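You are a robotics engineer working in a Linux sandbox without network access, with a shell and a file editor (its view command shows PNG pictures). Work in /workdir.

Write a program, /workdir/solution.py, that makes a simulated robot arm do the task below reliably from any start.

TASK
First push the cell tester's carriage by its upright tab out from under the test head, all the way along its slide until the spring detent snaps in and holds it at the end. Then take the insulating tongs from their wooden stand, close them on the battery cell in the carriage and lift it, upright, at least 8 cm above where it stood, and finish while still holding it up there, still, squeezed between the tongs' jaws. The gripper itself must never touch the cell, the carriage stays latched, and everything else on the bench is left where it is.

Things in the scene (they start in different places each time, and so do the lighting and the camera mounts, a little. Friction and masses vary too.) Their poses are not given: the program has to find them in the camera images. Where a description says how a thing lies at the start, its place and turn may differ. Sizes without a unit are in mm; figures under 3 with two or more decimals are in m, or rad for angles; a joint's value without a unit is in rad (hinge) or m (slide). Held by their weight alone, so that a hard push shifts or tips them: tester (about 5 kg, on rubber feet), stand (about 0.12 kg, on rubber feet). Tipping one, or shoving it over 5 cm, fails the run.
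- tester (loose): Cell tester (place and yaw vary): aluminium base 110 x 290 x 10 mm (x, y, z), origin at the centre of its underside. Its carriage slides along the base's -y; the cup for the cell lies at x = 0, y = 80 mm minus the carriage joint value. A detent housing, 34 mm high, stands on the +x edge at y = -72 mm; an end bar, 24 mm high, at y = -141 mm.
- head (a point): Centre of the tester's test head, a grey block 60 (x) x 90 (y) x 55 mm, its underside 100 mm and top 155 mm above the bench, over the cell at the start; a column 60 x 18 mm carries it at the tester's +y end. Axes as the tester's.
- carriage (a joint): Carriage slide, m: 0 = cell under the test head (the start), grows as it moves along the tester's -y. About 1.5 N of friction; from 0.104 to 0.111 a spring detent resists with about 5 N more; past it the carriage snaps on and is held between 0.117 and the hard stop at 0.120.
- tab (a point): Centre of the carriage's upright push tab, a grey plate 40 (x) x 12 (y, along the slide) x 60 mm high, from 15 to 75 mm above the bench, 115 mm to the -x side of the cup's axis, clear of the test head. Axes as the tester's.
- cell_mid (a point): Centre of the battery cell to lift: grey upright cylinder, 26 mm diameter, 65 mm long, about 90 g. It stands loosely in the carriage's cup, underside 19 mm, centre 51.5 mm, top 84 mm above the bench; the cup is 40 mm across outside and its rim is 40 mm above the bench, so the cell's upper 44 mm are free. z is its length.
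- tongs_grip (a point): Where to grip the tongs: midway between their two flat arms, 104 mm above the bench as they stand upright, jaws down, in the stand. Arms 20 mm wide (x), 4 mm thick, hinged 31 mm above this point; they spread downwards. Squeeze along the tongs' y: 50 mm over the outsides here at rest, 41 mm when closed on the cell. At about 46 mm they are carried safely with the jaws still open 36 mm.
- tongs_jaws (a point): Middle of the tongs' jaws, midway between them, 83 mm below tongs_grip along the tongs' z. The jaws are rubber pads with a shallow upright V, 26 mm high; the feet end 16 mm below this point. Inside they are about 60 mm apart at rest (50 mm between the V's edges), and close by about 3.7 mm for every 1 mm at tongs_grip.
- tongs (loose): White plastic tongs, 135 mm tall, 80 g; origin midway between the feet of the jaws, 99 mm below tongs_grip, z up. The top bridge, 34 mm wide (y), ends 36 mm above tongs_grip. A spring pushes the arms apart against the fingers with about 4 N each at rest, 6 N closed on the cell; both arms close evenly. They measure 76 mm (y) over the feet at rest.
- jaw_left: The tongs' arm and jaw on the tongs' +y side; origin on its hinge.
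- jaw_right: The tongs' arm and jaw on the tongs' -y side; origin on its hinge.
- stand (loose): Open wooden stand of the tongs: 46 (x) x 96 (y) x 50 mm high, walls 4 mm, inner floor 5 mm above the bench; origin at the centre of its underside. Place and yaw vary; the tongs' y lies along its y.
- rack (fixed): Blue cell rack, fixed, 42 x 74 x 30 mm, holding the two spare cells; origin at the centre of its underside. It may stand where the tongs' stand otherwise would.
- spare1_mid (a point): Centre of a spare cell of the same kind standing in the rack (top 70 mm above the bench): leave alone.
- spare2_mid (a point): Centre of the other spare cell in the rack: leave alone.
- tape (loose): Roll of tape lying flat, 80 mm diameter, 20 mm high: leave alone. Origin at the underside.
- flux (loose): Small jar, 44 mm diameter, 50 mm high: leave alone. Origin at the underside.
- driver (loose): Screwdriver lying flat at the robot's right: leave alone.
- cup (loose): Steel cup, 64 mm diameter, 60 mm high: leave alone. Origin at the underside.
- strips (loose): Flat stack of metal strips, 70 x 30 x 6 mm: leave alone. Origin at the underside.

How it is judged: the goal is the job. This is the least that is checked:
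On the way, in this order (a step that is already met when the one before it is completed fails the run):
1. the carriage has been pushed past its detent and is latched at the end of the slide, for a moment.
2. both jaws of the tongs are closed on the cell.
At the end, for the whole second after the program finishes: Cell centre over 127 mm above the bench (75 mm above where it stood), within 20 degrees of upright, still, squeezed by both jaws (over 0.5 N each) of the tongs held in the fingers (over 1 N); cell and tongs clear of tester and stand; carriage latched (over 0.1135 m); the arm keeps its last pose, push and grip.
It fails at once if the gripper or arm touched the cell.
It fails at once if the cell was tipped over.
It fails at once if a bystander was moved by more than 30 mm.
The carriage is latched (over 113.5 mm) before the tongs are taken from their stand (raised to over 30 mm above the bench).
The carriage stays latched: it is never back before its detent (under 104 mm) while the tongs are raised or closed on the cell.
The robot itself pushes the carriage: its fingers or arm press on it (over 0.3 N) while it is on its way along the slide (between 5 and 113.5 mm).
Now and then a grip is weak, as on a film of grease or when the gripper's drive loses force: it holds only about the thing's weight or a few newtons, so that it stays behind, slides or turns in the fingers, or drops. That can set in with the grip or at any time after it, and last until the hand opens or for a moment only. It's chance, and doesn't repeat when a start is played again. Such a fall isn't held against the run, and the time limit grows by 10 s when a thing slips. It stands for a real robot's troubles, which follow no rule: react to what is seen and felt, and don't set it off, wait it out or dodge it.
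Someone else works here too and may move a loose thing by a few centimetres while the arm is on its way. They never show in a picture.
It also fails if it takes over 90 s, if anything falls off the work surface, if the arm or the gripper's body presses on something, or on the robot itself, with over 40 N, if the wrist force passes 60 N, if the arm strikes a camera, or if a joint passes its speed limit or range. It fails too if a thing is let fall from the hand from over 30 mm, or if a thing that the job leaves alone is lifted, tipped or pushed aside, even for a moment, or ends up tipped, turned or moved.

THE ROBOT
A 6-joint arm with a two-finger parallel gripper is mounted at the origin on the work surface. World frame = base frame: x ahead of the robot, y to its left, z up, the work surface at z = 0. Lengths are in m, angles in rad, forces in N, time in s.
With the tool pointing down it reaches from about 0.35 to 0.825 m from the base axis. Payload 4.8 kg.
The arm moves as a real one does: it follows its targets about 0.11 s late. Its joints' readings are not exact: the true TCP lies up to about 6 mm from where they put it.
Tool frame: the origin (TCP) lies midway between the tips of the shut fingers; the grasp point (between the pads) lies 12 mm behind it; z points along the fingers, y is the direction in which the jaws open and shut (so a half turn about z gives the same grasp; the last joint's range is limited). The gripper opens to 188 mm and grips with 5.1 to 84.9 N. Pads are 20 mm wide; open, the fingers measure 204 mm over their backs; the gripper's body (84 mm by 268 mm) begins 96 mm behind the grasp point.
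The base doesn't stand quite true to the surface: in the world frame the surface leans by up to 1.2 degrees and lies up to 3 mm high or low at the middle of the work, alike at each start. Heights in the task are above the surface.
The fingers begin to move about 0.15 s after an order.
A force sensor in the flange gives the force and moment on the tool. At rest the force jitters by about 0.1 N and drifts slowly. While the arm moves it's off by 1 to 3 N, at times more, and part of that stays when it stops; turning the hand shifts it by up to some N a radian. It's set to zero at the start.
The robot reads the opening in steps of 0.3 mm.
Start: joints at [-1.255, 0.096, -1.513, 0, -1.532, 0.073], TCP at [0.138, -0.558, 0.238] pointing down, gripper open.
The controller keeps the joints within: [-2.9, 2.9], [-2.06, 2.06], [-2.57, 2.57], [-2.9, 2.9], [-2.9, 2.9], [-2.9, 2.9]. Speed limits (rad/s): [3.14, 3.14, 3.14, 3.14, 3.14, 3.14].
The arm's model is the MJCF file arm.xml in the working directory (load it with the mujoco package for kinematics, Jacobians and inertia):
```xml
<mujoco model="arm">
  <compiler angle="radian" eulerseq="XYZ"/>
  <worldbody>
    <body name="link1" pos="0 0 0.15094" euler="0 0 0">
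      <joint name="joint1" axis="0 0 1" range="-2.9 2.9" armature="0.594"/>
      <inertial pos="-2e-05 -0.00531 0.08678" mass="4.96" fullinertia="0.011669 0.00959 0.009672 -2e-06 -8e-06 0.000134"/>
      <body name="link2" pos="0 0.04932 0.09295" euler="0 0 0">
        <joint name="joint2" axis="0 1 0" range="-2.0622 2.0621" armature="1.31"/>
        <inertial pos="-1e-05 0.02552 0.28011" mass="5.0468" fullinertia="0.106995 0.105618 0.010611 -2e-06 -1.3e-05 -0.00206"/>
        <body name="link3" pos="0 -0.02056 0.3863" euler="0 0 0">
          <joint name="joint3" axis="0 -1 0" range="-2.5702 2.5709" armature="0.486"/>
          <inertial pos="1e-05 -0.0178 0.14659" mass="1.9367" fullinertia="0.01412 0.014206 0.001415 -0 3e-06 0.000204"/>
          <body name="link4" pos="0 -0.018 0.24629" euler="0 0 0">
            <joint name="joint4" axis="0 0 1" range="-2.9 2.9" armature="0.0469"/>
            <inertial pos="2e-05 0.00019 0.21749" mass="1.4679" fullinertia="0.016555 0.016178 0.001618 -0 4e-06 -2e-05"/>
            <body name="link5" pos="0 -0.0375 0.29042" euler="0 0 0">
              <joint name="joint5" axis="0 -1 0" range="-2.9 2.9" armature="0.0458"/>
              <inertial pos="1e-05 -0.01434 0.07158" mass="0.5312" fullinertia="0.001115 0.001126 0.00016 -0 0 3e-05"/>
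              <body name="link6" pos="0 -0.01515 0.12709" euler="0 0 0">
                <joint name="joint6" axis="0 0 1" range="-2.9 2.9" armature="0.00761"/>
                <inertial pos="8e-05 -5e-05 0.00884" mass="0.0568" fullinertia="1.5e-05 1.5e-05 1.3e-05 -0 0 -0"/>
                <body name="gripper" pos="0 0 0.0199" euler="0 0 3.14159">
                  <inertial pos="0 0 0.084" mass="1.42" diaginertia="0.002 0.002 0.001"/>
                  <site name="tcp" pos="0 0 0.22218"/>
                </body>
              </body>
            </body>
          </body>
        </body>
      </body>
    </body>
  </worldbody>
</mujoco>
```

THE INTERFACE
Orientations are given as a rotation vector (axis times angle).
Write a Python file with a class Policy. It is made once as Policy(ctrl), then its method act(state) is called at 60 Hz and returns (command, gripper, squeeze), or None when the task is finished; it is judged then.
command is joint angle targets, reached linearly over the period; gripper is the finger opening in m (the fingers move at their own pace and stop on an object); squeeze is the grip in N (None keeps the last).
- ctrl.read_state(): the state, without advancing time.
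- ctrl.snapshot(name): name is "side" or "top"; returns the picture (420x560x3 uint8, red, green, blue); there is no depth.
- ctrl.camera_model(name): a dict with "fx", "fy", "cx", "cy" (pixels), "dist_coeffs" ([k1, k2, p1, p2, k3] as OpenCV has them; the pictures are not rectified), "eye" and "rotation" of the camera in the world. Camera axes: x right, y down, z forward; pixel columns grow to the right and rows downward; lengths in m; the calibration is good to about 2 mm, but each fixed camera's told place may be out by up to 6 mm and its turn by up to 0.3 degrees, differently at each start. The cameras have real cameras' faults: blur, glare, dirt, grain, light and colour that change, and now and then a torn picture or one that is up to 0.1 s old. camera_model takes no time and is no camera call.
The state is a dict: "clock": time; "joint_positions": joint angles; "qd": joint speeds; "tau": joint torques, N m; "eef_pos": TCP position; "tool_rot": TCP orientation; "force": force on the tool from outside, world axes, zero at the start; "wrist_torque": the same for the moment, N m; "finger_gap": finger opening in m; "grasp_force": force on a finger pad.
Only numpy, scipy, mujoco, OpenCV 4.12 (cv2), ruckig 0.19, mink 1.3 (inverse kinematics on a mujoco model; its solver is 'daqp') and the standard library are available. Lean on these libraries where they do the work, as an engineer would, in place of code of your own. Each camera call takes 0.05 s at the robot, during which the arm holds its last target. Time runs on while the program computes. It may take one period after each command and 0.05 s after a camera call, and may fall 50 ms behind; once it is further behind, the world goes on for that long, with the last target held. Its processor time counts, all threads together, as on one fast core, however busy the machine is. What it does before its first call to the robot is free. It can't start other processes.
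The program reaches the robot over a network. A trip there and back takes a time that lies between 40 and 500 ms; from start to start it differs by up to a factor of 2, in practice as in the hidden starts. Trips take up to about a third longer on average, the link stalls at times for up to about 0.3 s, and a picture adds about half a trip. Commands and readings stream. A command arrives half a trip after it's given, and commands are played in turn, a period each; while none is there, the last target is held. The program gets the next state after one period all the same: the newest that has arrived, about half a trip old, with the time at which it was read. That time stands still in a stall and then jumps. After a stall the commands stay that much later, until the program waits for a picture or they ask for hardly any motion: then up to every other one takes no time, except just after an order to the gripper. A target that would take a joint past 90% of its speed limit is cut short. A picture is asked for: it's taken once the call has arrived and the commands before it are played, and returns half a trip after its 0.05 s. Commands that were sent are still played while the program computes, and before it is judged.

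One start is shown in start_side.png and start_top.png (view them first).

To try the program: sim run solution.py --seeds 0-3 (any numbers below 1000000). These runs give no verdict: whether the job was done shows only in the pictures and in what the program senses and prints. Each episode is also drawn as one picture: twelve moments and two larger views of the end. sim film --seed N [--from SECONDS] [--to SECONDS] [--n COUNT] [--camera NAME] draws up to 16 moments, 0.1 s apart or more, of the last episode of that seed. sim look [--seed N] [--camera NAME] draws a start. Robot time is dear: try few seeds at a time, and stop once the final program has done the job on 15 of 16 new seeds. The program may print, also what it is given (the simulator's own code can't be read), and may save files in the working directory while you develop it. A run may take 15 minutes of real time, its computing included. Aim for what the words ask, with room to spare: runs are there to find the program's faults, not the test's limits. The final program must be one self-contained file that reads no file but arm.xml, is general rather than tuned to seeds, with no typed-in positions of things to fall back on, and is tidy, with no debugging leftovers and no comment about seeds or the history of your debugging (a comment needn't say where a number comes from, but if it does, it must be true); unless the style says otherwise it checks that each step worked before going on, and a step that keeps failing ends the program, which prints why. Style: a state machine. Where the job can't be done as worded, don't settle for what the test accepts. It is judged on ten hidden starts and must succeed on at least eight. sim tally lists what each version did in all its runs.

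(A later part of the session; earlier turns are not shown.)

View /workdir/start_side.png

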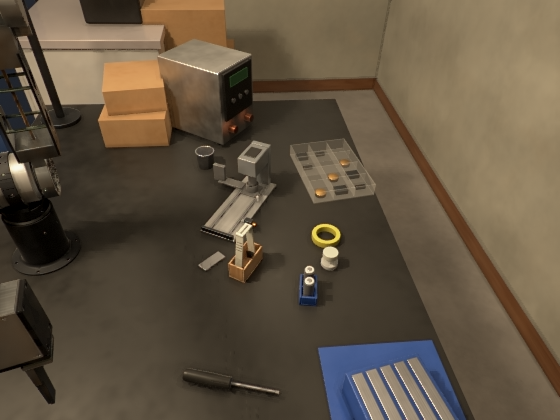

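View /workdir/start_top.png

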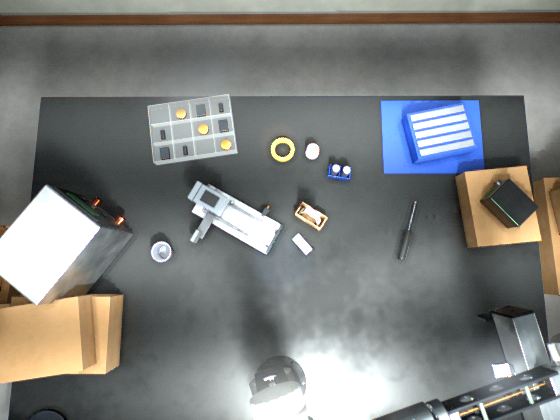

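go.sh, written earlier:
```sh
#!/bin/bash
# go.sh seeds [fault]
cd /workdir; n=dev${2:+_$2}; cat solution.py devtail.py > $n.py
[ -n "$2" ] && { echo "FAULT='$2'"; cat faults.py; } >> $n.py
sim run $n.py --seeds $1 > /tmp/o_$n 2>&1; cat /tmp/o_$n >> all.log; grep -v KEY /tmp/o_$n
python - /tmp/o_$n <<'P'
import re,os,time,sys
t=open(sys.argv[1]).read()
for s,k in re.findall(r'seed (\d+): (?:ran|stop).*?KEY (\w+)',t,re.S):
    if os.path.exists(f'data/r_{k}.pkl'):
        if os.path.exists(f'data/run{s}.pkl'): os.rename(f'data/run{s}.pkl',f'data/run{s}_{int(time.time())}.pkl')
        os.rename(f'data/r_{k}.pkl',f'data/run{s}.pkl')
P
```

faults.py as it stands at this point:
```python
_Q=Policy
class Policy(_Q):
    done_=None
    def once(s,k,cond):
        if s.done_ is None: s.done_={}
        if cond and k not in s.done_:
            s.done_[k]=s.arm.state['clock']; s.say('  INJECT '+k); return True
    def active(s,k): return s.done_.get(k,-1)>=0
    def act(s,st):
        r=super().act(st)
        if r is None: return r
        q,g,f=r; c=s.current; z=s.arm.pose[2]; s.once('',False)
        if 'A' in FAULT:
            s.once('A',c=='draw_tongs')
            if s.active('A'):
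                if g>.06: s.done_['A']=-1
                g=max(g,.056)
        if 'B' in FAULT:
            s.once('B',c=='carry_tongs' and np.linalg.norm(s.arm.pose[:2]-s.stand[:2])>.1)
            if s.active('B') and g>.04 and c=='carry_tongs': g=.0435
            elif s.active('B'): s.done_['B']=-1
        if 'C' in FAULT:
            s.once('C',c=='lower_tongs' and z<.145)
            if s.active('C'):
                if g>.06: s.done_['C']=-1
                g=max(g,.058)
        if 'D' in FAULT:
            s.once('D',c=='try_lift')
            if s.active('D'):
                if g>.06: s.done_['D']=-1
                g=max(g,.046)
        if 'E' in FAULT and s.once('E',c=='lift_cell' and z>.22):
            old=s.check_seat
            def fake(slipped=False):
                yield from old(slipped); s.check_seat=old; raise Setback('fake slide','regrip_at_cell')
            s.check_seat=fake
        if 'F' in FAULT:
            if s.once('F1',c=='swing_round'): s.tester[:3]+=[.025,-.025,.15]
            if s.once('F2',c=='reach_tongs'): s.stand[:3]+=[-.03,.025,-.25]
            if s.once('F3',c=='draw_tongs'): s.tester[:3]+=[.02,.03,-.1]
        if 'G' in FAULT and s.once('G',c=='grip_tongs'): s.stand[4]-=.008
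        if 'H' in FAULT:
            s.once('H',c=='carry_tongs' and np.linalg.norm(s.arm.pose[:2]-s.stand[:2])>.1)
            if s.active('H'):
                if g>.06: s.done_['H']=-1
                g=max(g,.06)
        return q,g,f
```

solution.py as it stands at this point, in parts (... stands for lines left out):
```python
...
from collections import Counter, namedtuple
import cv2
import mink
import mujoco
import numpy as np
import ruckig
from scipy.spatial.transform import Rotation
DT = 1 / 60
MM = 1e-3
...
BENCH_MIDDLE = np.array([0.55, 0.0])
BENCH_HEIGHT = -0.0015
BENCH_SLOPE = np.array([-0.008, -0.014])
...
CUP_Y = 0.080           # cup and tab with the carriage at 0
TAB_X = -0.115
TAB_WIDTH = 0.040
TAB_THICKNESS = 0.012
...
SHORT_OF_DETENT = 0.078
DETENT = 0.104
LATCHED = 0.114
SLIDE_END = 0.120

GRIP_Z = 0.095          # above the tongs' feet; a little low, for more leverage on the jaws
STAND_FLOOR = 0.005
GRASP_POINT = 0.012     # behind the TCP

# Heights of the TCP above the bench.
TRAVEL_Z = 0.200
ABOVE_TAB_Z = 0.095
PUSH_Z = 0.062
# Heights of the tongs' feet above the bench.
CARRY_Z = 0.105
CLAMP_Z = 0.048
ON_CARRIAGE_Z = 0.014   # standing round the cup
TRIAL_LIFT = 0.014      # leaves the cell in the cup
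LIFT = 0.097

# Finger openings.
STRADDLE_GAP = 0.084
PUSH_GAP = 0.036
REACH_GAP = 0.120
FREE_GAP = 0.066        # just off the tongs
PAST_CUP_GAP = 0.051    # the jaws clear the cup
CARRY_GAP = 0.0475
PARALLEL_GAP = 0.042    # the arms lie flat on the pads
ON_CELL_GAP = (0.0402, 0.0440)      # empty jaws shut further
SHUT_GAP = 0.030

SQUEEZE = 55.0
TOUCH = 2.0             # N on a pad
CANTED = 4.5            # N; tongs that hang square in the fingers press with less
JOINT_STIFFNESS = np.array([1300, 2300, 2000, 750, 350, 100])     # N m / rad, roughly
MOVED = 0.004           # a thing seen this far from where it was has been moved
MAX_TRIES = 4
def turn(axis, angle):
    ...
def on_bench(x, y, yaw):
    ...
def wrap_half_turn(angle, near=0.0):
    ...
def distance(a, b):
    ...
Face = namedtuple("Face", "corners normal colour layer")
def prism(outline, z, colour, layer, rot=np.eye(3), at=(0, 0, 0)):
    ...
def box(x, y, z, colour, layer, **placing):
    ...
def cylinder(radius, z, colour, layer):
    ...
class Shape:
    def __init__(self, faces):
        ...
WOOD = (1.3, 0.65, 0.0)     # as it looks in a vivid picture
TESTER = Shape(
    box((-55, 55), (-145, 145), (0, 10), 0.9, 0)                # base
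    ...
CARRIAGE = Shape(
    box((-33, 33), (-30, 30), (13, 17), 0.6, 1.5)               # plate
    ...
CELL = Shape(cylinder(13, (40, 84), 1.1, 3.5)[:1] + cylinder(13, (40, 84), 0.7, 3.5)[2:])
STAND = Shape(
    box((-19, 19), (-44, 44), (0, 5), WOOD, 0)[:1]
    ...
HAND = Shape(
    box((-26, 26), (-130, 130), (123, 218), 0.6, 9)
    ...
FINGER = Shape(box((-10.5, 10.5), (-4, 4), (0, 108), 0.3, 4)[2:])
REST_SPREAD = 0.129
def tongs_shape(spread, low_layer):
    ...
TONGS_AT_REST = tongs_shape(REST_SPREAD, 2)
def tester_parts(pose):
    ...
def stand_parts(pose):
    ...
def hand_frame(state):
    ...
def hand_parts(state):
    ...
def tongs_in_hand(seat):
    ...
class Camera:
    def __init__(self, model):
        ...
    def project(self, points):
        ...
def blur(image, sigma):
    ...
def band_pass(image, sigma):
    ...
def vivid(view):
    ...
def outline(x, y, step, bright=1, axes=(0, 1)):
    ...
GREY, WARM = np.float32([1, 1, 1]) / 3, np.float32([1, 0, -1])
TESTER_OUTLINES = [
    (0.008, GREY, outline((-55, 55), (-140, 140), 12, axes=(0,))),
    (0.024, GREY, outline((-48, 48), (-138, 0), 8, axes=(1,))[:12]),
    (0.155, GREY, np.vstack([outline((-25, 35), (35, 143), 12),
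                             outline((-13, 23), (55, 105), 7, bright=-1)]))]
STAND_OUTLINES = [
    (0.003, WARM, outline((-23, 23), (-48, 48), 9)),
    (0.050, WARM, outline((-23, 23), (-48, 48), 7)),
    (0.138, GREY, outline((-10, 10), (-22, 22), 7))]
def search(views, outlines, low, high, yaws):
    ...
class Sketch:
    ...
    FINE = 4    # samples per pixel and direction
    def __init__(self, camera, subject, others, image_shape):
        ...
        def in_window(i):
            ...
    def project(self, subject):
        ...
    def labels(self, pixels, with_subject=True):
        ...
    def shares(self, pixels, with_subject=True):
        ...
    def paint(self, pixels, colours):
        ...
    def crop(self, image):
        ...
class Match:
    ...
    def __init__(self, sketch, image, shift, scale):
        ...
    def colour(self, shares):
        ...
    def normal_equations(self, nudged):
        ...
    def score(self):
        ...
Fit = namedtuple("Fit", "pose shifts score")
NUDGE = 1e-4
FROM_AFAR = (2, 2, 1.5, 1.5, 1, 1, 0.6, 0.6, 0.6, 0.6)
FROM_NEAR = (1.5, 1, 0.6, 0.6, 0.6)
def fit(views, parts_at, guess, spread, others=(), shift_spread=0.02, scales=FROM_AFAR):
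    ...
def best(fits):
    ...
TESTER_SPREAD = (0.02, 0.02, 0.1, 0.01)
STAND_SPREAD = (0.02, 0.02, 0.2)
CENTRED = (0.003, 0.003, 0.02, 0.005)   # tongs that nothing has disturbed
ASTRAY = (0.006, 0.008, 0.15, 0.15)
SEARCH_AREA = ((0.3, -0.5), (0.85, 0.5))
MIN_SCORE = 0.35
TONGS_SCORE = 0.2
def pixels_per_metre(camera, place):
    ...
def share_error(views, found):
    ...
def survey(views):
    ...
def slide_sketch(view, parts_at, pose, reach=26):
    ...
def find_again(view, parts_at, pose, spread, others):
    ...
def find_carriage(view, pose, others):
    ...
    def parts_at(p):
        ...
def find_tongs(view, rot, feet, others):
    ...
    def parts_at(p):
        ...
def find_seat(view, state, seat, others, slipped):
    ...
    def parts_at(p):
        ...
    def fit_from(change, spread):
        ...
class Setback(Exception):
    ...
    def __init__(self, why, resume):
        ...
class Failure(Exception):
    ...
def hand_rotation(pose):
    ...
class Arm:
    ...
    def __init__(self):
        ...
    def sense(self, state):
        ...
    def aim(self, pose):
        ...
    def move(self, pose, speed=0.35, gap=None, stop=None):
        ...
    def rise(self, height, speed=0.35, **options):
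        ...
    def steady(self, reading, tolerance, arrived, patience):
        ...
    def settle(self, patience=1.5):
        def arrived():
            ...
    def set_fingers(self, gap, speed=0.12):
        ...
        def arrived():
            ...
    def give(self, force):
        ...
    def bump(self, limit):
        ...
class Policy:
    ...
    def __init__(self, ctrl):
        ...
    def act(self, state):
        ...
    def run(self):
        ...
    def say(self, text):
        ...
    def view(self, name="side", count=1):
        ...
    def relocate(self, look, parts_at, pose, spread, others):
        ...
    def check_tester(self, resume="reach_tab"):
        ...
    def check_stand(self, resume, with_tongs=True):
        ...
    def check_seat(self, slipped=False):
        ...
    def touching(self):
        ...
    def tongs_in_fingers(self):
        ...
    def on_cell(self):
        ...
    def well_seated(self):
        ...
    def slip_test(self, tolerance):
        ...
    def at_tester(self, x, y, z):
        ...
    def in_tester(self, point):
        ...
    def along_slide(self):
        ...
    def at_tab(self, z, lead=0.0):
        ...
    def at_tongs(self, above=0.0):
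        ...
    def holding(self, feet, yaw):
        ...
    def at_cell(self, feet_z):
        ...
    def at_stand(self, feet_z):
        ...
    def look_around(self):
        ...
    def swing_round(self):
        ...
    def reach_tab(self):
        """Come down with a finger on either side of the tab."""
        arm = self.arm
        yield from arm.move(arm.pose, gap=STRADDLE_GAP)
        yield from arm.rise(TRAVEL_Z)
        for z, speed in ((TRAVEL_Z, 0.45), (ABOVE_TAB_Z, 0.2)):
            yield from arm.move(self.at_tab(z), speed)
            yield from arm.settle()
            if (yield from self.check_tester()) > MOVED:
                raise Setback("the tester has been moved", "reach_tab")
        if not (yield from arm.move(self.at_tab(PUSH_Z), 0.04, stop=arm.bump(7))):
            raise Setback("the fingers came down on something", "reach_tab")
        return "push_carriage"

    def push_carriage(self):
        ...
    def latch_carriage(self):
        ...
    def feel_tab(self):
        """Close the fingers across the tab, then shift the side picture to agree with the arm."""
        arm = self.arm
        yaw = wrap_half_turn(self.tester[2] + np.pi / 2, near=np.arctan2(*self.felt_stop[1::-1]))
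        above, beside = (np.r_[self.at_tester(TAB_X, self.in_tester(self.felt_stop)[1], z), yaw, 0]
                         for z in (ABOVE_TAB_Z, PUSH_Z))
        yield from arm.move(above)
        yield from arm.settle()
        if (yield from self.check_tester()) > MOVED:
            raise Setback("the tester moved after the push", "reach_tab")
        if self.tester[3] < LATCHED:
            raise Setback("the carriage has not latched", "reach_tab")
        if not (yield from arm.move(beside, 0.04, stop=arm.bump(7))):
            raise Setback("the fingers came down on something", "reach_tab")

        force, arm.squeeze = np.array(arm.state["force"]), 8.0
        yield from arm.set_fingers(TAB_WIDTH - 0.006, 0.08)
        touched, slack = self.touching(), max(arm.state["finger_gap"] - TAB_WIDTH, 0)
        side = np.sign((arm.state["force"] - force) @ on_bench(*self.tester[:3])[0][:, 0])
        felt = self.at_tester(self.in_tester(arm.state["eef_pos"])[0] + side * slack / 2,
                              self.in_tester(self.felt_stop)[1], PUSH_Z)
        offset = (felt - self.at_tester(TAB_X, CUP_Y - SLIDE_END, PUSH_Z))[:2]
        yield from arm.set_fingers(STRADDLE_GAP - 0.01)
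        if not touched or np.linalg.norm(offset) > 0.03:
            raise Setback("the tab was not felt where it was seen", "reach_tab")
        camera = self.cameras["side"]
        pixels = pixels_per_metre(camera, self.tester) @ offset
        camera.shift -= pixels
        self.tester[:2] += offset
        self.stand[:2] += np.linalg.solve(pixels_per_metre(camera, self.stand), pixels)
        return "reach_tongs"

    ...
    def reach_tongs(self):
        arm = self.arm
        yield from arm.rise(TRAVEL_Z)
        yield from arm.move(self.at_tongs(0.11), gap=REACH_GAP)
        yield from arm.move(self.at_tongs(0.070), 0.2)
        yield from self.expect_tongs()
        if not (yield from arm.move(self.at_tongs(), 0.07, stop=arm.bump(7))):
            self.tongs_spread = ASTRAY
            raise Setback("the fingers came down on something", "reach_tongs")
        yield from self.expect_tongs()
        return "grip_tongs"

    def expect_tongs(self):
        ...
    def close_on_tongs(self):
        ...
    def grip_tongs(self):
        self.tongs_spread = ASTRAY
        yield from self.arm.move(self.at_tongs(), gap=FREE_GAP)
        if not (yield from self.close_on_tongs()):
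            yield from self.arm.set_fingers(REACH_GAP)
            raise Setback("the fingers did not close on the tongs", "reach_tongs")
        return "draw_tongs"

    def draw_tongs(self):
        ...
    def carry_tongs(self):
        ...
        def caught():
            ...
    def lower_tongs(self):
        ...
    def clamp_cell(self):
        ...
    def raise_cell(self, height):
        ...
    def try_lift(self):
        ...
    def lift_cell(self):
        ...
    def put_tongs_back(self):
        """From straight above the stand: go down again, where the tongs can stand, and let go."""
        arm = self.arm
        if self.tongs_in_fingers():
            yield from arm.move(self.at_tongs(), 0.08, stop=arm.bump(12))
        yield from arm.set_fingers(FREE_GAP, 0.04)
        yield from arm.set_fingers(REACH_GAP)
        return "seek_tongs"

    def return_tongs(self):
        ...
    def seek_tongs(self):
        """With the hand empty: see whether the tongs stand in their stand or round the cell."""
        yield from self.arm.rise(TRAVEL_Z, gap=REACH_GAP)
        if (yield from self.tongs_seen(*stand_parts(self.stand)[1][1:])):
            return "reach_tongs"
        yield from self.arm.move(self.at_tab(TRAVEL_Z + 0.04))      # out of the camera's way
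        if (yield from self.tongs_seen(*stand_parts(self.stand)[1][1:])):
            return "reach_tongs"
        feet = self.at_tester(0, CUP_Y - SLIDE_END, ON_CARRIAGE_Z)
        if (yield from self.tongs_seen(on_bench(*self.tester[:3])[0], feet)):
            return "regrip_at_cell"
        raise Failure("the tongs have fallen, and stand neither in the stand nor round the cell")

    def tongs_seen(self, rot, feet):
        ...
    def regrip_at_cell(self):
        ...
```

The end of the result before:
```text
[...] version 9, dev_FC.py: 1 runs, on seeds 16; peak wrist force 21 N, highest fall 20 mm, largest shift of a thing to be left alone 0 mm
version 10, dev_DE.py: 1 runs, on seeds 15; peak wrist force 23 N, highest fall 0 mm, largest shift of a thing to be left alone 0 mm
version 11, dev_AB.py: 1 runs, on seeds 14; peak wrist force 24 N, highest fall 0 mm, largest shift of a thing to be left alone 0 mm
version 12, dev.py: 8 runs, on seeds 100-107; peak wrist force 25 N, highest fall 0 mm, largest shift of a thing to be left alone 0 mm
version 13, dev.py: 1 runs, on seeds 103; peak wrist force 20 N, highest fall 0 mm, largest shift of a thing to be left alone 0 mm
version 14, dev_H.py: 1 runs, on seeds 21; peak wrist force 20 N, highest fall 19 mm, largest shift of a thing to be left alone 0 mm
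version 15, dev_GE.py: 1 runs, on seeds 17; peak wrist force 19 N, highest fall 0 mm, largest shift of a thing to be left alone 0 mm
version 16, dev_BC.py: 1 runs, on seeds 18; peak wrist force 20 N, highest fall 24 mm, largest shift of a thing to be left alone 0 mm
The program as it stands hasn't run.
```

```bash
cd /workdir; python - <<'E'
t=open('solution.py').read()
def rep(a,b,c=1):
    global t
    assert a in t,a
    t=t.replace(a,b)
rep("REACH_GAP = 0.120\n","REACH_GAP = 0.150       # clears tongs that have been moved by some centimetres\n")
rep("set_fingers(REACH_GAP)","set_fingers(STRADDLE_GAP)")
rep("rise(TRAVEL_Z, gap=REACH_GAP)","rise(TRAVEL_Z, gap=STRADDLE_GAP)")
rep("ABOVE_TAB_Z = 0.095","ABOVE_TAB_Z = 0.089")
rep("self.at_tab(PUSH_Z), 0.04,","self.at_tab(PUSH_Z), 0.02,"); rep("arm.move(beside, 0.04,","arm.move(beside, 0.02,")
rep("reach=26","reach=34")
rep('''        yield from arm.move(self.at_tongs(0.070), 0.2)
        yield from self.expect_tongs()
''','''        yield from self.expect_tongs()
''')
rep("self.at_tongs(), 0.07, stop=arm.bump(7)","self.at_tongs(), 0.08, stop=arm.bump(7)")
rep("self.at_tongs(0.11), gap","self.at_tongs(0.10), gap")
open('solution.py','w').write(t)
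t=open('faults.py').read()
rep("        return q,g,f\n","""        if 'J' in FAULT:
            if s.once('J1',c=='swing_round'): s.tester[:3]+=[-.03,.03,-.1]
            if s.once('J2',c=='reach_tongs'): s.stand[:3]+=[.01,-.045,.2]
            if s.once('J3',c=='draw_tongs'): s.tester[:3]+=[-.025,-.035,.1]
        if 'K' in FAULT and s.once('K',c=='reach_tongs'):
            oe=s.expect_tongs
            def ex():
                yield from oe(); s.expect_tongs=oe; s.stand[:2]+=[.015,-.035]
            s.expect_tongs=ex
        return q,g,f
""")
open('faults.py','w').write(t)
E
(./go.sh 19,20 J > /tmp/a1 &  ./go.sh 22,23 KA > /tmp/a2 ; wait); cat /tmp/a[1-2] | grep -v -E "_parts\] d=-?[0-2]\.[0-9] -?[0-2]\.[0-9] |F at peak|\[carriage|printed"; cat solution.py; awk 'length>100{print FILENAME": "FNR}' solution.py
```

```text
seed 19: ran (53.34 s, 5.75 s of it while the program computed)
  peaks (forces smoothed over 0.04 s; joint_speed as a share of its limit): {'wrist_N': 21.39, 'joint_speed': 0.52}
      1.5 s, look_around:   tester 508.6 65.0 -350.9 0.8 0.84 [-0.  0. -0. -0.] stand 538.8 -317.1 541.0 -1.5 -1.6 38.9 1.9 0.73
      2.5 s, swing_round:   INJECT J1
      6.2 s, reach_tab:   [tester_parts] d=29.9 -30.1 100.3 | 0.7 s=0.84
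      7.1 s, reach_tab: the tester has been moved
     19.2 s, feel_tab:   peak push 20.6, at stop 5.3
     25.5 s, reach_tongs:   offset -3.9 -6.7
     25.5 s, reach_tongs:   INJECT J2
     28.9 s, reach_tongs:   [stand_parts] d=-9.6 45.8 -201.4 | -2.1 -2.3 45.3 3.7 s=0.89
     29.6 s, reach_tongs: the tongs have been moved
     36.2 s, draw_tongs:   INJECT J3
     38.9 s, draw_tongs:   [seat] 2.0 -0.2 19.8 shift [[-0.1 -0. ]] s=0.75 F=3.7 gap=47.7
     41.6 s, carry_tongs:   [tester_parts] d=25.3 35.4 -100.9 | 121.5 s=0.64
     42.7 s, carry_tongs: the tester has been moved
     45.2 s, carry_tongs:   [seat] -0.9 0.8 11.0 shift [[-0.3 -0. ]] s=0.73 F=3.7 gap=47.7
     49.4 s, try_lift:   [seat] -0.4 0.3 8.5 shift [[-0.7 -0.2]] s=0.67 F=54.8 gap=41.0
     51.5 s, lift_cell:   [seat] -1.0 0.8 19.6 shift [[-0.4 -0.4]] s=0.79 F=54.8 gap=41.0
     51.9 s, done: the carriage is latched and the cell is held up in the tongs
seed 20: ran (52.99 s, 6.05 s of it while the program computed)
  peaks (forces smoothed over 0.04 s; joint_speed as a share of its limit): {'wrist_N': 25.24, 'joint_speed': 0.57}
      1.2 s, look_around:   tester 540.7 97.1 299.1 0.6 0.84 [-0.  0. -0. -0.] stand 435.6 -319.1 -291.5 2.7 -5.5 -16.0 4.2 0.77
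      2.6 s, swing_round:   INJECT J1
      6.1 s, reach_tab:   [tester_parts] d=30.1 -30.4 101.7 | 2.2 s=0.75
      7.2 s, reach_tab: the tester has been moved
     18.8 s, feel_tab:   peak push 22.4, at stop 9.6
     25.0 s, reach_tongs:   offset -0.7 3.1
     25.0 s, reach_tongs:   INJECT J2
     28.4 s, reach_tongs:   [stand_parts] d=-11.6 46.9 -193.0 | 1.3 -2.0 -16.8 3.6 s=0.64
     29.0 s, reach_tongs: the tongs have been moved
     35.2 s, draw_tongs:   INJECT J3
     37.8 s, draw_tongs:   [seat] -3.0 3.5 3.0 shift [[ 0.4 -0.8]] s=0.73 F=3.7 gap=47.7
     41.2 s, carry_tongs:   [tester_parts] d=25.1 35.0 -100.4 | 121.4 s=0.57
     42.2 s, carry_tongs: the tester has been moved
     45.0 s, carry_tongs:   [seat] -3.8 1.9 4.8 shift [[-0.  -0.2]] s=0.74 F=3.7 gap=47.7
     49.1 s, try_lift:   [seat] -4.9 1.9 10.2 shift [[ 0.9 -0.9]] s=0.65 F=55.0 gap=40.6
     51.2 s, lift_cell:   [seat] -3.8 1.2 3.5 shift [[ 0.1 -0.4]] s=0.75 F=55.0 gap=40.6
     51.6 s, done: the carriage is latched and the cell is held up in the tongs
seed 19 drawn, picture: /workdir/pics/film_60_19.png
seed 20 drawn, picture: /workdir/pics/film_60_20.png
2 run
seed 22: stopped at 90.00 s: out of time (90.0 s, 6.88 s of it while the program computed)
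  peaks (forces smoothed over 0.04 s; joint_speed as a share of its limit): {'wrist_N': 23.72, 'joint_speed': 0.52}
      1.6 s, look_around:   tester 603.3 102.7 61.8 1.2 0.75 [-0. -0.  0.  0.] stand 645.0 -184.5 562.2 -2.2 -3.9 20.6 -1.3 0.78
     18.0 s, feel_tab:   peak push 21.5, at stop 5.7
     24.4 s, reach_tongs:   offset 0.4 -4.7
     24.4 s, reach_tongs:   INJECT K
     29.5 s, reach_tongs:   [stand_parts] d=-15.0 35.1 0.3 | -3.7 -5.1 49.3 0.3 s=0.58
     30.2 s, reach_tongs: the tongs have been moved
     37.5 s, draw_tongs:   INJECT A
     38.6 s, draw_tongs: the tongs slid in the fingers
     38.6 s, put_tongs_back:   enter
     40.8 s, seek_tongs:   enter
     42.7 s, seek_tongs:   [tongs] 0.82
     52.0 s, draw_tongs:   [seat] 2.7 1.3 -6.5 shift [[0.1 0. ]] s=0.59 F=3.7 gap=47.7
     54.9 s, carry_tongs:   [seat] 1.0 -2.3 9.1 shift [[ 0.4 -0.2]] s=0.75 F=3.7 gap=47.7
     59.3 s, try_lift:   [seat] 0.8 0.1 -15.2 shift [[ 0.2 -0.3]] s=0.69 F=54.7 gap=41.3
     61.5 s, lift_cell:   [seat] 2.2 17.3 20.2 shift [[-0.1 -0.1]] s=0.62 F=54.7 gap=41.3
     61.8 s, lift_cell: the tongs slid in the fingers
     61.8 s, regrip_at_cell:   enter
     71.2 s, regrip_at_cell:   [seat] 0.8 -0.1 -10.9 shift [[0.4 0. ]] s=0.50 F=3.7 gap=47.7
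     74.0 s, try_lift:   [seat] 1.4 1.9 -11.2 shift [[ 0.3 -0.2]] s=0.68 F=54.9 gap=40.6
     76.1 s, lift_cell:   [seat] 1.9 22.7 7.2 shift [[-0.1 -0. ]] s=0.64 F=54.9 gap=40.6
     76.4 s, lift_cell: the tongs slid in the fingers
     76.4 s, regrip_at_cell:   enter
     85.0 s, regrip_at_cell: the tongs do not stand round the cell
     85.0 s, seek_tongs:   enter
     86.9 s, seek_tongs:   [tongs] -1.53
     88.8 s, seek_tongs:   [tongs] -1.30
     89.2 s, seek_tongs:   [tongs] 0.61
     89.2 s, regrip_at_cell:   enter
seed 23: ran (67.11 s, 5.52 s of it while the program computed)
  peaks (forces smoothed over 0.04 s; joint_speed as a share of its limit): {'wrist_N': 20.27, 'joint_speed': 0.52}
      1.5 s, look_around:   tester 509.5 191.0 -167.1 -0.8 0.84 [-0.  0. -0. -0.] stand 514.1 -277.8 -296.8 1.2 -0.3 14.9 -1.1 0.81
     17.5 s, feel_tab:   peak push 19.3, at stop 11.9
     23.8 s, reach_tongs:   offset 3.2 1.4
     23.8 s, reach_tongs:   INJECT K
     29.5 s, reach_tongs:   [stand_parts] d=-31.7 104.0 -78.5 | 0.3 -1.6 12.2 -1.7 s=0.28
     30.1 s, reach_tongs:   [stand_parts] d=-31.5 104.0 -82.2 | 0.4 -0.9 11.3 -2.1 s=0.29
     30.6 s, reach_tongs:   [stand_parts] d=-30.6 104.8 -117.1 | -0.1 -2.0 13.6 -2.3 s=0.25
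     31.2 s, reach_tongs:   [stand_parts] d=-31.1 101.1 -87.0 | -1.0 -1.6 12.5 -2.5 s=0.32
     31.6 s, reach_tongs: can't see the stand clearly
     33.6 s, reach_tongs:   [stand_parts] d=-14.8 34.7 1.8 | 1.0 0.2 12.8 -1.6 s=0.85
     34.3 s, reach_tongs: the tongs have been moved
     40.9 s, draw_tongs:   INJECT A
     42.0 s, draw_tongs: the tongs slid in the fingers
     42.0 s, put_tongs_back:   enter
     44.1 s, seek_tongs:   enter
     46.1 s, seek_tongs:   [tongs] 0.82
     55.3 s, draw_tongs:   [seat] 1.1 -0.6 6.2 shift [[-1.3 -0.2]] s=0.74 F=3.8 gap=47.7
     58.8 s, carry_tongs:   [seat] -1.2 -1.9 15.0 shift [[-0.3  0. ]] s=0.79 F=3.8 gap=47.7
     63.1 s, try_lift:   [seat] 0.0 0.3 23.5 shift [[-0.4  0. ]] s=0.67 F=54.9 gap=41.0
     65.3 s, lift_cell:   [seat] 1.3 -0.1 21.5 shift [[-1.1 -0.1]] s=0.74 F=54.9 gap=41.0
     65.6 s, done: the carriage is latched and the cell is held up in the tongs
seed 22 drawn, picture: /workdir/pics/film_59_22.png
seed 23 drawn, picture: /workdir/pics/film_59_23.png
2 run
"""Latch the cell tester's carriage, take the tongs and lift the cell with them.

Things are found by comparing simple solid models with the camera pictures. Touching the
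carriage's tab ties the side camera to the arm, and gives the cell's place to the arm directly.
Lengths are in m, except in the solid models, which are in mm.
"""
from collections import Counter, namedtuple

import cv2
import mink
import mujoco
import numpy as np
import ruckig
from scipy.spatial.transform import Rotation

DT = 1 / 60
MM = 1e-3

# The bench in the arm's frame: its height at BENCH_MIDDLE and its slopes along x and y.
BENCH_MIDDLE = np.array([0.55, 0.0])
BENCH_HEIGHT = -0.0015
BENCH_SLOPE = np.array([-0.008, -0.014])

# Tester, in its own frame.
CUP_Y = 0.080           # cup and tab with the carriage at 0
TAB_X = -0.115
TAB_WIDTH = 0.040
TAB_THICKNESS = 0.012
# Places of the carriage on its slide.
SHORT_OF_DETENT = 0.078
DETENT = 0.104
LATCHED = 0.114
SLIDE_END = 0.120

GRIP_Z = 0.095          # above the tongs' feet; a little low, for more leverage on the jaws
STAND_FLOOR = 0.005
GRASP_POINT = 0.012     # behind the TCP

# Heights of the TCP above the bench.
TRAVEL_Z = 0.200
ABOVE_TAB_Z = 0.089
PUSH_Z = 0.062
# Heights of the tongs' feet above the bench.
CARRY_Z = 0.105
CLAMP_Z = 0.048
ON_CARRIAGE_Z = 0.014   # standing round the cup
TRIAL_LIFT = 0.014      # leaves the cell in the cup
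LIFT = 0.097

# Finger openings.
STRADDLE_GAP = 0.084
PUSH_GAP = 0.036
REACH_GAP = 0.150       # clears tongs that have been moved by some centimetres
FREE_GAP = 0.066        # just off the tongs
PAST_CUP_GAP = 0.051    # the jaws clear the cup
CARRY_GAP = 0.0475
PARALLEL_GAP = 0.042    # the arms lie flat on the pads
ON_CELL_GAP = (0.0402, 0.0440)      # empty jaws shut further
SHUT_GAP = 0.030

SQUEEZE = 55.0
TOUCH = 2.0             # N on a pad
CANTED = 4.5            # N; tongs that hang square in the fingers press with less
JOINT_STIFFNESS = np.array([1300, 2300, 2000, 750, 350, 100])     # N m / rad, roughly
MOVED = 0.004           # a thing seen this far from where it was has been moved
MAX_TRIES = 4


# ---------------------------------------------------------------- solid models

def turn(axis, angle):
    return Rotation.from_euler(axis, angle).as_matrix()


def on_bench(x, y, yaw):
    """Rotation and origin of a thing that stands on the bench."""
    lean = Rotation.from_rotvec([BENCH_SLOPE[1], -BENCH_SLOPE[0], 0]).as_matrix()
    z = BENCH_HEIGHT + BENCH_SLOPE @ (np.array([x, y]) - BENCH_MIDDLE)
    return lean @ turn("z", yaw), np.array([x, y, z])


def wrap_half_turn(angle, near=0.0):
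    return near + (angle - near + np.pi / 2) % np.pi - np.pi / 2


def distance(a, b):
    """Between two places (x, y, yaw), as it shows 0.1 m from their origin."""
    return np.linalg.norm((a[:3] - b[:3]) * [1, 1, 0.1])


Face = namedtuple("Face", "corners normal colour layer")


def prism(outline, z, colour, layer, rot=np.eye(3), at=(0, 0, 0)):
    """Faces (top, bottom, sides) of a convex prism. Higher layers are drawn over lower ones."""
    low, high = (np.c_[outline, np.full(len(outline), h)] for h in z)
    polygons = [high, low[::-1]]
    polygons += [np.array([low[i - 1], low[i], high[i], high[i - 1]]) for i in range(len(low))]
    faces = []
    for polygon in polygons:
        c = (polygon @ rot.T + at) * MM
        normal = np.cross(c[1] - c[0], c[2] - c[1])
        normal /= np.linalg.norm(normal)
        faces.append(Face(c, normal, np.ones(3) * colour * (0.65 + 0.35 * normal[2]), layer))
    return faces


def box(x, y, z, colour, layer, **placing):
    (x0, x1), (y0, y1) = sorted(x), sorted(y)
    return prism([(x0, y0), (x1, y0), (x1, y1), (x0, y1)], z, colour, layer, **placing)


def cylinder(radius, z, colour, layer):
    a = np.arange(10) * np.pi / 5
    return prism(np.c_[np.cos(a), np.sin(a)] * radius * 1.025, z, colour, layer)


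class Shape:
    def __init__(self, faces):
        self.corners = np.vstack([f.corners for f in faces])
        self.counts = np.array([len(f.corners) for f in faces])
        self.centres = np.array([f.corners.mean(0) for f in faces])
        self.normals = np.array([f.normal for f in faces])
        self.colours = np.array([f.colour for f in faces])
        self.layers = np.array([f.layer for f in faces])


WOOD = (1.3, 0.65, 0.0)     # as it looks in a vivid picture
TESTER = Shape(
    box((-55, 55), (-145, 145), (0, 10), 0.9, 0)                # base
    + box((-33, -27), (-138, 125), (10, 14), 0.7, 1)[:1]        # rails
    + box((27, 33), (-138, 125), (10, 14), 0.7, 1)[:1]
    + box((-50, 50), (-144, -138), (10, 24), 0.1, 2)            # end bar
    + box((53, 75), (-80, -64), (10, 34), 0.2, 2)               # detent housing
    + box((-25, 35), (125, 143), (10, 100), 0.7, 2)             # column
    + box((-25, 35), (35, 143), (100, 155), 0.8, 4)             # head
    + box((-13, 23), (55, 105), (155, 155.5), 0.3, 4.02)[:1])   # its dark panel
CARRIAGE = Shape(
    box((-33, 33), (-30, 30), (13, 17), 0.6, 1.5)               # plate
    + box((-115, -32), (-15, 15), (15, 21), 0.7, 2)             # outrigger
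    + box((-135, -95), (-6, 6), (15, 75), 0.75, 4)              # tab
    + cylinder(20, (16, 40), 0.7, 3))                           # cup
CELL = Shape(cylinder(13, (40, 84), 1.1, 3.5)[:1] + cylinder(13, (40, 84), 0.7, 3.5)[2:])
STAND = Shape(
    box((-19, 19), (-44, 44), (0, 5), WOOD, 0)[:1]
    + [f._replace(normal=-f.normal) for f in box((-19, 19), (-44, 44), (5, 50), WOOD, 1)[2:]]
    + box((-23, 23), (-48, 48), (0, 50), WOOD, 3)[2:]
    + [box((19 * s, 23 * s), (-48, 48), (0, 50), WOOD, 3)[0] for s in (-1, 1)]
    + [box((-19, 19), (44 * s, 48 * s), (0, 50), WOOD, 3)[0] for s in (-1, 1)])
HAND = Shape(
    box((-26, 26), (-130, 130), (123, 218), 0.6, 9)
    + box((-15, 15), (-130, 130), (108, 123), 0.2, 8)[2:]
    + cylinder(25, (218, 340), 0.25, 10))
FINGER = Shape(box((-10.5, 10.5), (-4, 4), (0, 108), 0.3, 4)[2:])
REST_SPREAD = 0.129


def tongs_shape(spread, low_layer):
    """The tongs with each arm `spread` rad out of the upright."""
    faces = box((-10.5, 10.5), (-23, 23), (127, 134), 1.0, 4)
    for s in (-1, 1):
        hinge = dict(rot=turn("x", s * spread), at=(0, s * 19, 130))
        faces += box((-10, 10), (-2, 2), (-85, 0), 1.0, 4, **hinge)[2:]
        faces += box((-10, 10), (-2, 2), (-130, -85), 1.0, low_layer, **hinge)[2:]
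        faces += box((-13, 13), (-2 * s, -9 * s), (-127, -101), 0.08, low_layer, **hinge)
    return Shape(faces)


TONGS_AT_REST = tongs_shape(REST_SPREAD, 2)


def tester_parts(pose):
    """pose: x, y, yaw, carriage."""
    rot, origin = on_bench(*pose[:3])
    cup = origin + rot[:, 1] * (CUP_Y - pose[3])
    return [(TESTER, rot, origin), (CARRIAGE, rot, cup), (CELL, rot, cup)]


def stand_parts(pose):
    """pose: x, y, yaw, and if the tongs are in it their x, y, yaw and pitch in the stand."""
    rot, origin = on_bench(*pose[:3])
    if len(pose) == 3:
        return [(STAND, rot, origin)]
    feet = origin + rot @ [pose[3], pose[4], STAND_FLOOR]
    return [(STAND, rot, origin), (TONGS_AT_REST, rot @ turn("ZY", pose[5:7]), feet)]


def hand_frame(state):
    """The tool's frame turned over, so that z points up as the things' z does."""
    rot = Rotation.from_rotvec(state["tool_rot"]).as_matrix()
    return rot @ np.diag([1.0, -1.0, -1.0]), np.array(state["eef_pos"])


def hand_parts(state):
    rot, tcp = hand_frame(state)
    out = rot[:, 1] * (state["finger_gap"] / 2 + 0.004)
    return [(FINGER, rot, tcp + out), (FINGER, rot, tcp - out), (HAND, rot, tcp)]


def tongs_in_hand(seat):
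    """Rotation and origin of the tongs in the hand's frame. seat: x, slide down, pitch."""
    rot = turn("y", seat[2])
    return rot, np.array([seat[0], 0, GRASP_POINT - seat[1]]) - rot[:, 2] * GRIP_Z


# ---------------------------------------------------------------- vision

class Camera:
    def __init__(self, model):
        self.matrix = np.array([[model["fx"], 0, model["cx"]],
                                [0, model["fy"], model["cy"]], [0, 0, 1.0]])
        self.distortion = np.array(model["dist_coeffs"], float)
        self.eye = np.array(model["eye"], float)
        self.rot = Rotation.from_rotvec(model["rotation"]).as_matrix()
        self.shift = np.zeros(2)    # pixels; takes up the error of the mount

    def project(self, points):
        local = (points.reshape(-1, 3) - self.eye) @ self.rot
        pixels = cv2.projectPoints(local, np.zeros(3), np.zeros(3), self.matrix, self.distortion)
        return pixels[0].reshape(points.shape[:-1] + (2,)) + self.shift
< truncated lines 318-952 >
...ia = (here + there) / 2
        via[:2] *= np.linalg.norm(there[:2]) / np.linalg.norm(via[:2])
        via[2] = max(here[2], there[2])
        yield from self.arm.move(via, 0.45, gap=STRADDLE_GAP)
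        return "reach_tab"

    def reach_tab(self):
        """Come down with a finger on either side of the tab."""
        arm = self.arm
        yield from arm.move(arm.pose, gap=STRADDLE_GAP)
        yield from arm.rise(TRAVEL_Z)
        for z, speed in ((TRAVEL_Z, 0.45), (ABOVE_TAB_Z, 0.2)):
            yield from arm.move(self.at_tab(z), speed)
            yield from arm.settle()
            if (yield from self.check_tester()) > MOVED:
                raise Setback("the tester has been moved", "reach_tab")
        if not (yield from arm.move(self.at_tab(PUSH_Z), 0.02, stop=arm.bump(7))):
            raise Setback("the fingers came down on something", "reach_tab")
        return "push_carriage"

    def push_carriage(self):
        """Push with the rear finger to short of the detent, and see how far that was."""
        arm = self.arm
        self.tester[3] = max(self.tester[3], SHORT_OF_DETENT)
        lead = (PUSH_GAP - TAB_THICKNESS) / 2
        yield from arm.move(self.at_tab(PUSH_Z, lead), 0.05, gap=PUSH_GAP, stop=arm.bump(12))
        yield from arm.settle()
        if (yield from self.check_tester()) > MOVED:
            raise Setback("the tester moved during the push", "reach_tab")
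        if self.tester[3] < SHORT_OF_DETENT - 0.022:
            raise Setback("the carriage did not follow the finger", "reach_tab")
        return "latch_carriage"

    def latch_carriage(self):
        """Push through the detent and lean on the hard stop, which shows where that is.

        The detent can take more force than the tester's feet hold if the yielding arm lifts the
        tab, so the push is aimed to press the tab down a little.
        """
        arm = self.arm
        _, back, up = on_bench(*self.tester[:3])[0].T
        pressing = arm.give(-back - 0.45 * up)
        forward, pressing = np.r_[-back, 0, 0], np.r_[pressing / (pressing @ -back), 0, 0]
        start, first_reading = max(DETENT - 0.003, self.tester[3]), len(arm.pad_forces)
        yield from arm.move(arm.pose + forward * (start - self.tester[3]), 0.04)
        travel, too_hard = SLIDE_END - start + 0.003, arm.bump(36)
        for _ in range(6):
            yield from arm.move(arm.pose + pressing * travel, 0.025, stop=too_hard)
            yield from arm.settle(patience=0.6)
            travel = 0.003
            if not self.touching():
                continue
            forces = np.array(arm.pad_forces[first_reading:])
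            snapped = np.max(np.maximum.accumulate(forces) - forces) > TOUCH
            self.tester[3] = SLIDE_END if snapped else LATCHED
            yield from self.check_tester()
            if snapped or self.tester[3] > LATCHED:
                break
            if too_hard():
                raise Setback("the carriage is stuck at the detent", "reach_tab")
        else:
            raise Setback("the carriage's hard stop was not reached", "reach_tab")
        self.tester[3] = SLIDE_END
        self.felt_stop = arm.state["eef_pos"] + back * (arm.state["finger_gap"] - TAB_THICKNESS) / 2
        yield from arm.move(arm.pose - pressing * 0.012, 0.05)
        yield from arm.rise(ABOVE_TAB_Z, 0.15, gap=STRADDLE_GAP)
        return "feel_tab"

    def feel_tab(self):
        """Close the fingers across the tab, then shift the side picture to agree with the arm."""
        arm = self.arm
        yaw = wrap_half_turn(self.tester[2] + np.pi / 2, near=np.arctan2(*self.felt_stop[1::-1]))
        above, beside = (np.r_[self.at_tester(TAB_X, self.in_tester(self.felt_stop)[1], z), yaw, 0]
                         for z in (ABOVE_TAB_Z, PUSH_Z))
        yield from arm.move(above)
        yield from arm.settle()
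        if (yield from self.check_tester()) > MOVED:
            raise Setback("the tester moved after the push", "reach_tab")
        if self.tester[3] < LATCHED:
            raise Setback("the carriage has not latched", "reach_tab")
        if not (yield from arm.move(beside, 0.02, stop=arm.bump(7))):
            raise Setback("the fingers came down on something", "reach_tab")

        force, arm.squeeze = np.array(arm.state["force"]), 8.0
        yield from arm.set_fingers(TAB_WIDTH - 0.006, 0.08)
        touched, slack = self.touching(), max(arm.state["finger_gap"] - TAB_WIDTH, 0)
        side = np.sign((arm.state["force"] - force) @ on_bench(*self.tester[:3])[0][:, 0])
        felt = self.at_tester(self.in_tester(arm.state["eef_pos"])[0] + side * slack / 2,
                              self.in_tester(self.felt_stop)[1], PUSH_Z)
        offset = (felt - self.at_tester(TAB_X, CUP_Y - SLIDE_END, PUSH_Z))[:2]
        yield from arm.set_fingers(STRADDLE_GAP - 0.01)
        if not touched or np.linalg.norm(offset) > 0.03:
            raise Setback("the tab was not felt where it was seen", "reach_tab")
        camera = self.cameras["side"]
        pixels = pixels_per_metre(camera, self.tester) @ offset
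        camera.shift -= pixels
        self.tester[:2] += offset
        self.stand[:2] += np.linalg.solve(pixels_per_metre(camera, self.stand), pixels)
        return "reach_tongs"

    # ------------------------------------------------------------ states: the tongs

    def reach_tongs(self):
        arm = self.arm
        yield from arm.rise(TRAVEL_Z)
        yield from arm.move(self.at_tongs(0.10), gap=REACH_GAP)
        yield from self.expect_tongs()
        if not (yield from arm.move(self.at_tongs(), 0.08, stop=arm.bump(7))):
            self.tongs_spread = ASTRAY
            raise Setback("the fingers came down on something", "reach_tongs")
        yield from self.expect_tongs()
        return "grip_tongs"

    def expect_tongs(self):
        yield from self.arm.settle()
        if (yield from self.check_stand("reach_tongs")) > 2 * MOVED:
            raise Setback("the tongs have been moved", "reach_tongs")

    def close_on_tongs(self):
        """Close to the opening for carrying. Returns whether the tongs' spring is felt there."""
        arm = self.arm
        self.seat, arm.squeeze = np.zeros(3), SQUEEZE
        yield from arm.set_fingers(CARRY_GAP, 0.025)
        return self.touching() and arm.state["finger_gap"] < CARRY_GAP + 0.002

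    def grip_tongs(self):
        self.tongs_spread = ASTRAY
        yield from self.arm.move(self.at_tongs(), gap=FREE_GAP)
        if not (yield from self.close_on_tongs()):
            yield from self.arm.set_fingers(STRADDLE_GAP)
            raise Setback("the fingers did not close on the tongs", "reach_tongs")
        return "draw_tongs"

    def draw_tongs(self):
        """Lift the tongs off the stand's floor, square them if need be, and draw them out."""
        arm = self.arm
        yield from arm.move(self.at_tongs(0.012), 0.06)
        yield from arm.settle()
        if arm.state["grasp_force"] > CANTED:
            yield from arm.set_fingers(PARALLEL_GAP, 0.04)
            yield from arm.set_fingers(CARRY_GAP, 0.04)
        slipped = self.slip_test(0.08)
        if self.touching():
            yield from arm.move(self.at_tongs(CARRY_Z - STAND_FLOOR), 0.12, stop=slipped)
            yield from arm.settle()
        if slipped() or not self.touching():
            raise Setback("the tongs slid in the fingers", "put_tongs_back")
        yield from self.check_seat()
        if not self.well_seated():
            raise Setback("the tongs sit askew in the fingers", "put_tongs_back")
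        return "carry_tongs"

    def carry_tongs(self):
        arm, slipped = self.arm, self.slip_test(0.06)

        def caught():
            """Pinch the tongs as soon as they slip."""
            if slipped():
                arm.gap = SHUT_GAP
            return arm.gap == SHUT_GAP

        yield from arm.move(self.at_cell(CARRY_Z), 0.3, stop=caught)
        if not caught():
            yield from arm.settle()
        if caught():
            raise Setback("the tongs slipped on the way", "return_tongs")
        if (yield from self.check_tester("carry_tongs")) > MOVED:
            raise Setback("the tester has been moved", "carry_tongs")
        yield from self.check_seat()
        if caught() or not self.well_seated():
            raise Setback("the tongs have shifted in the fingers", "return_tongs")
        return "lower_tongs"

    # ------------------------------------------------------------ states: the cell

    def lower_tongs(self):
        arm = self.arm
        slipped, bumped = self.slip_test(0.08), arm.bump(5)
        yield from arm.move(self.at_cell(CARRY_Z - 0.010), 0.08, stop=slipped)
        if slipped():
            arm.gap = SHUT_GAP
            raise Setback("the tongs slipped over the cell", "return_tongs")
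        free = yield from arm.move(self.at_cell(CLAMP_Z), 0.05, stop=lambda: slipped() or bumped())
        if bumped():
            yield from arm.move(self.at_cell(CARRY_Z), 0.08)
            yield from arm.settle()
            yield from self.check_seat(slipped=True)
            raise Setback("the tongs came down on something", "carry_tongs")
        if free:
            yield from arm.settle()
        if not free or slipped():
            raise Setback("the tongs slipped beside the cell", "regrip_at_cell")
        return "clamp_cell"

    def clamp_cell(self):
        yield from self.arm.set_fingers(SHUT_GAP, 0.03)
        if not self.on_cell():
            raise Setback("the jaws do not squeeze the cell", "regrip_at_cell")
        return "try_lift"

    def raise_cell(self, height):
        """Lift the clamped cell to a height. Returns whether the tongs kept their seat."""
        yield from self.arm.move(self.at_cell(CLAMP_Z + height), 0.10,
                                 stop=lambda: not self.on_cell())
        yield from self.arm.settle()
        shifted = yield from self.check_seat(slipped=True)
        if not self.on_cell():
            raise Setback("the jaws have lost their grip on the cell", "regrip_at_cell")
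        return shifted < 0.007

    def try_lift(self):
        if not (yield from self.raise_cell(TRIAL_LIFT)):
            raise Setback("the tongs and the cell stayed behind", "regrip_at_cell")
        return "lift_cell"

    def lift_cell(self):
        if not (yield from self.raise_cell(LIFT)):
            raise Setback("the tongs slid in the fingers",
                          "lift_cell" if self.seat[1] < 0.010 else "regrip_at_cell")
        return "done"

    # ------------------------------------------------------------ states: after a slip

    def put_tongs_back(self):
        """From straight above the stand: go down again, where the tongs can stand, and let go."""
        arm = self.arm
        if self.tongs_in_fingers():
            yield from arm.move(self.at_tongs(), 0.08, stop=arm.bump(12))
        yield from arm.set_fingers(FREE_GAP, 0.04)
        yield from arm.set_fingers(STRADDLE_GAP)
        return "seek_tongs"

    def return_tongs(self):
        """Take the pinched tongs back to their stand, to grip them anew."""
        arm = self.arm
        yield from arm.set_fingers(SHUT_GAP)
        if not self.tongs_in_fingers():
            return "seek_tongs"
        yield from arm.rise(TRAVEL_Z + 0.02, 0.15)
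        yield from arm.move(self.at_stand(CARRY_Z + 0.02), 0.25)
        yield from arm.settle()
        if not self.tongs_in_fingers():
            return "seek_tongs"
        yield from self.check_seat(slipped=True)
        yield from self.check_stand("return_tongs", with_tongs=False)
        yield from arm.move(self.at_stand(0.070), 0.15)
        yield from arm.settle()
        if not (yield from arm.move(self.at_stand(0.020), 0.04, stop=arm.bump(5))):
            raise Setback("the tongs do not go into the stand", "return_tongs")
        yield from arm.set_fingers(CARRY_GAP, 0.04)
        yield from arm.move(self.at_stand(STAND_FLOOR), 0.04, stop=arm.bump(12))
        yield from arm.set_fingers(FREE_GAP, 0.04)
        yield from arm.set_fingers(STRADDLE_GAP)
        return "seek_tongs"

    def seek_tongs(self):
        """With the hand empty: see whether the tongs stand in their stand or round the cell."""
        yield from self.arm.rise(TRAVEL_Z, gap=STRADDLE_GAP)
        if (yield from self.tongs_seen(*stand_parts(self.stand)[1][1:])):
            return "reach_tongs"
        yield from self.arm.move(self.at_tab(TRAVEL_Z + 0.04))      # out of the camera's way
        if (yield from self.tongs_seen(*stand_parts(self.stand)[1][1:])):
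            return "reach_tongs"
        feet = self.at_tester(0, CUP_Y - SLIDE_END, ON_CARRIAGE_Z)
        if (yield from self.tongs_seen(on_bench(*self.tester[:3])[0], feet)):
            return "regrip_at_cell"
        raise Failure("the tongs have fallen, and stand neither in the stand nor round the cell")

    def tongs_seen(self, rot, feet):
        yield from self.arm.settle()
        view = self.view()
        others = hand_parts(self.arm.state) + tester_parts(self.tester) + stand_parts(self.stand[:3])
        return find_tongs(view, rot, feet, others) > TONGS_SCORE

    def regrip_at_cell(self):
        """Put the cell back, stand the tongs on the carriage round it, and grip them anew."""
        arm = self.arm
        if self.on_cell():
            if not (yield from arm.move(self.at_cell(CLAMP_Z + TRIAL_LIFT), 0.05, stop=arm.bump(6))):
                raise Setback("the cell does not go back into the cup", "lift_cell")
            arm.squeeze = 15.0      # lets the cell slide in the jaws once it stands
            yield from arm.move(self.at_cell(CLAMP_Z), 0.03, stop=arm.bump(8))
        if self.tongs_in_fingers():
            yield from arm.set_fingers(CARRY_GAP)
            yield from arm.move(self.at_cell(CLAMP_Z), 0.06, stop=arm.bump(8))
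            yield from arm.set_fingers(PAST_CUP_GAP)
            yield from arm.move(self.at_cell(ON_CARRIAGE_Z), 0.05, stop=arm.bump(8))
        yield from arm.set_fingers(STRADDLE_GAP, 0.06)
        self.seat = np.zeros(3)
        if arm.pose[2] > self.at_cell(ON_CARRIAGE_Z + 0.05)[2]:
            yield from arm.move(self.at_cell(ON_CARRIAGE_Z + 0.07), 0.2)
        free = yield from arm.move(self.at_cell(ON_CARRIAGE_Z), 0.05, gap=FREE_GAP, stop=arm.bump(7))
        if not (free and (yield from self.close_on_tongs())):
            yield from arm.set_fingers(STRADDLE_GAP)
            raise Setback("the tongs do not stand round the cell", "seek_tongs")
        yield from arm.move(self.at_cell(CLAMP_Z), 0.05, stop=arm.bump(8))
        yield from arm.settle()
        yield from self.check_seat(slipped=True)
        if not (self.touching() and self.well_seated()):
            raise Setback("the new grip is no better", "regrip_at_cell")
        yield from arm.move(self.at_cell(CLAMP_Z), 0.05)
        return "clamp_cell"
solution.py: 376
solution.py: 660
solution.py: 738
solution.py: 1126
solution.py: 1133
solution.py: 1146
```

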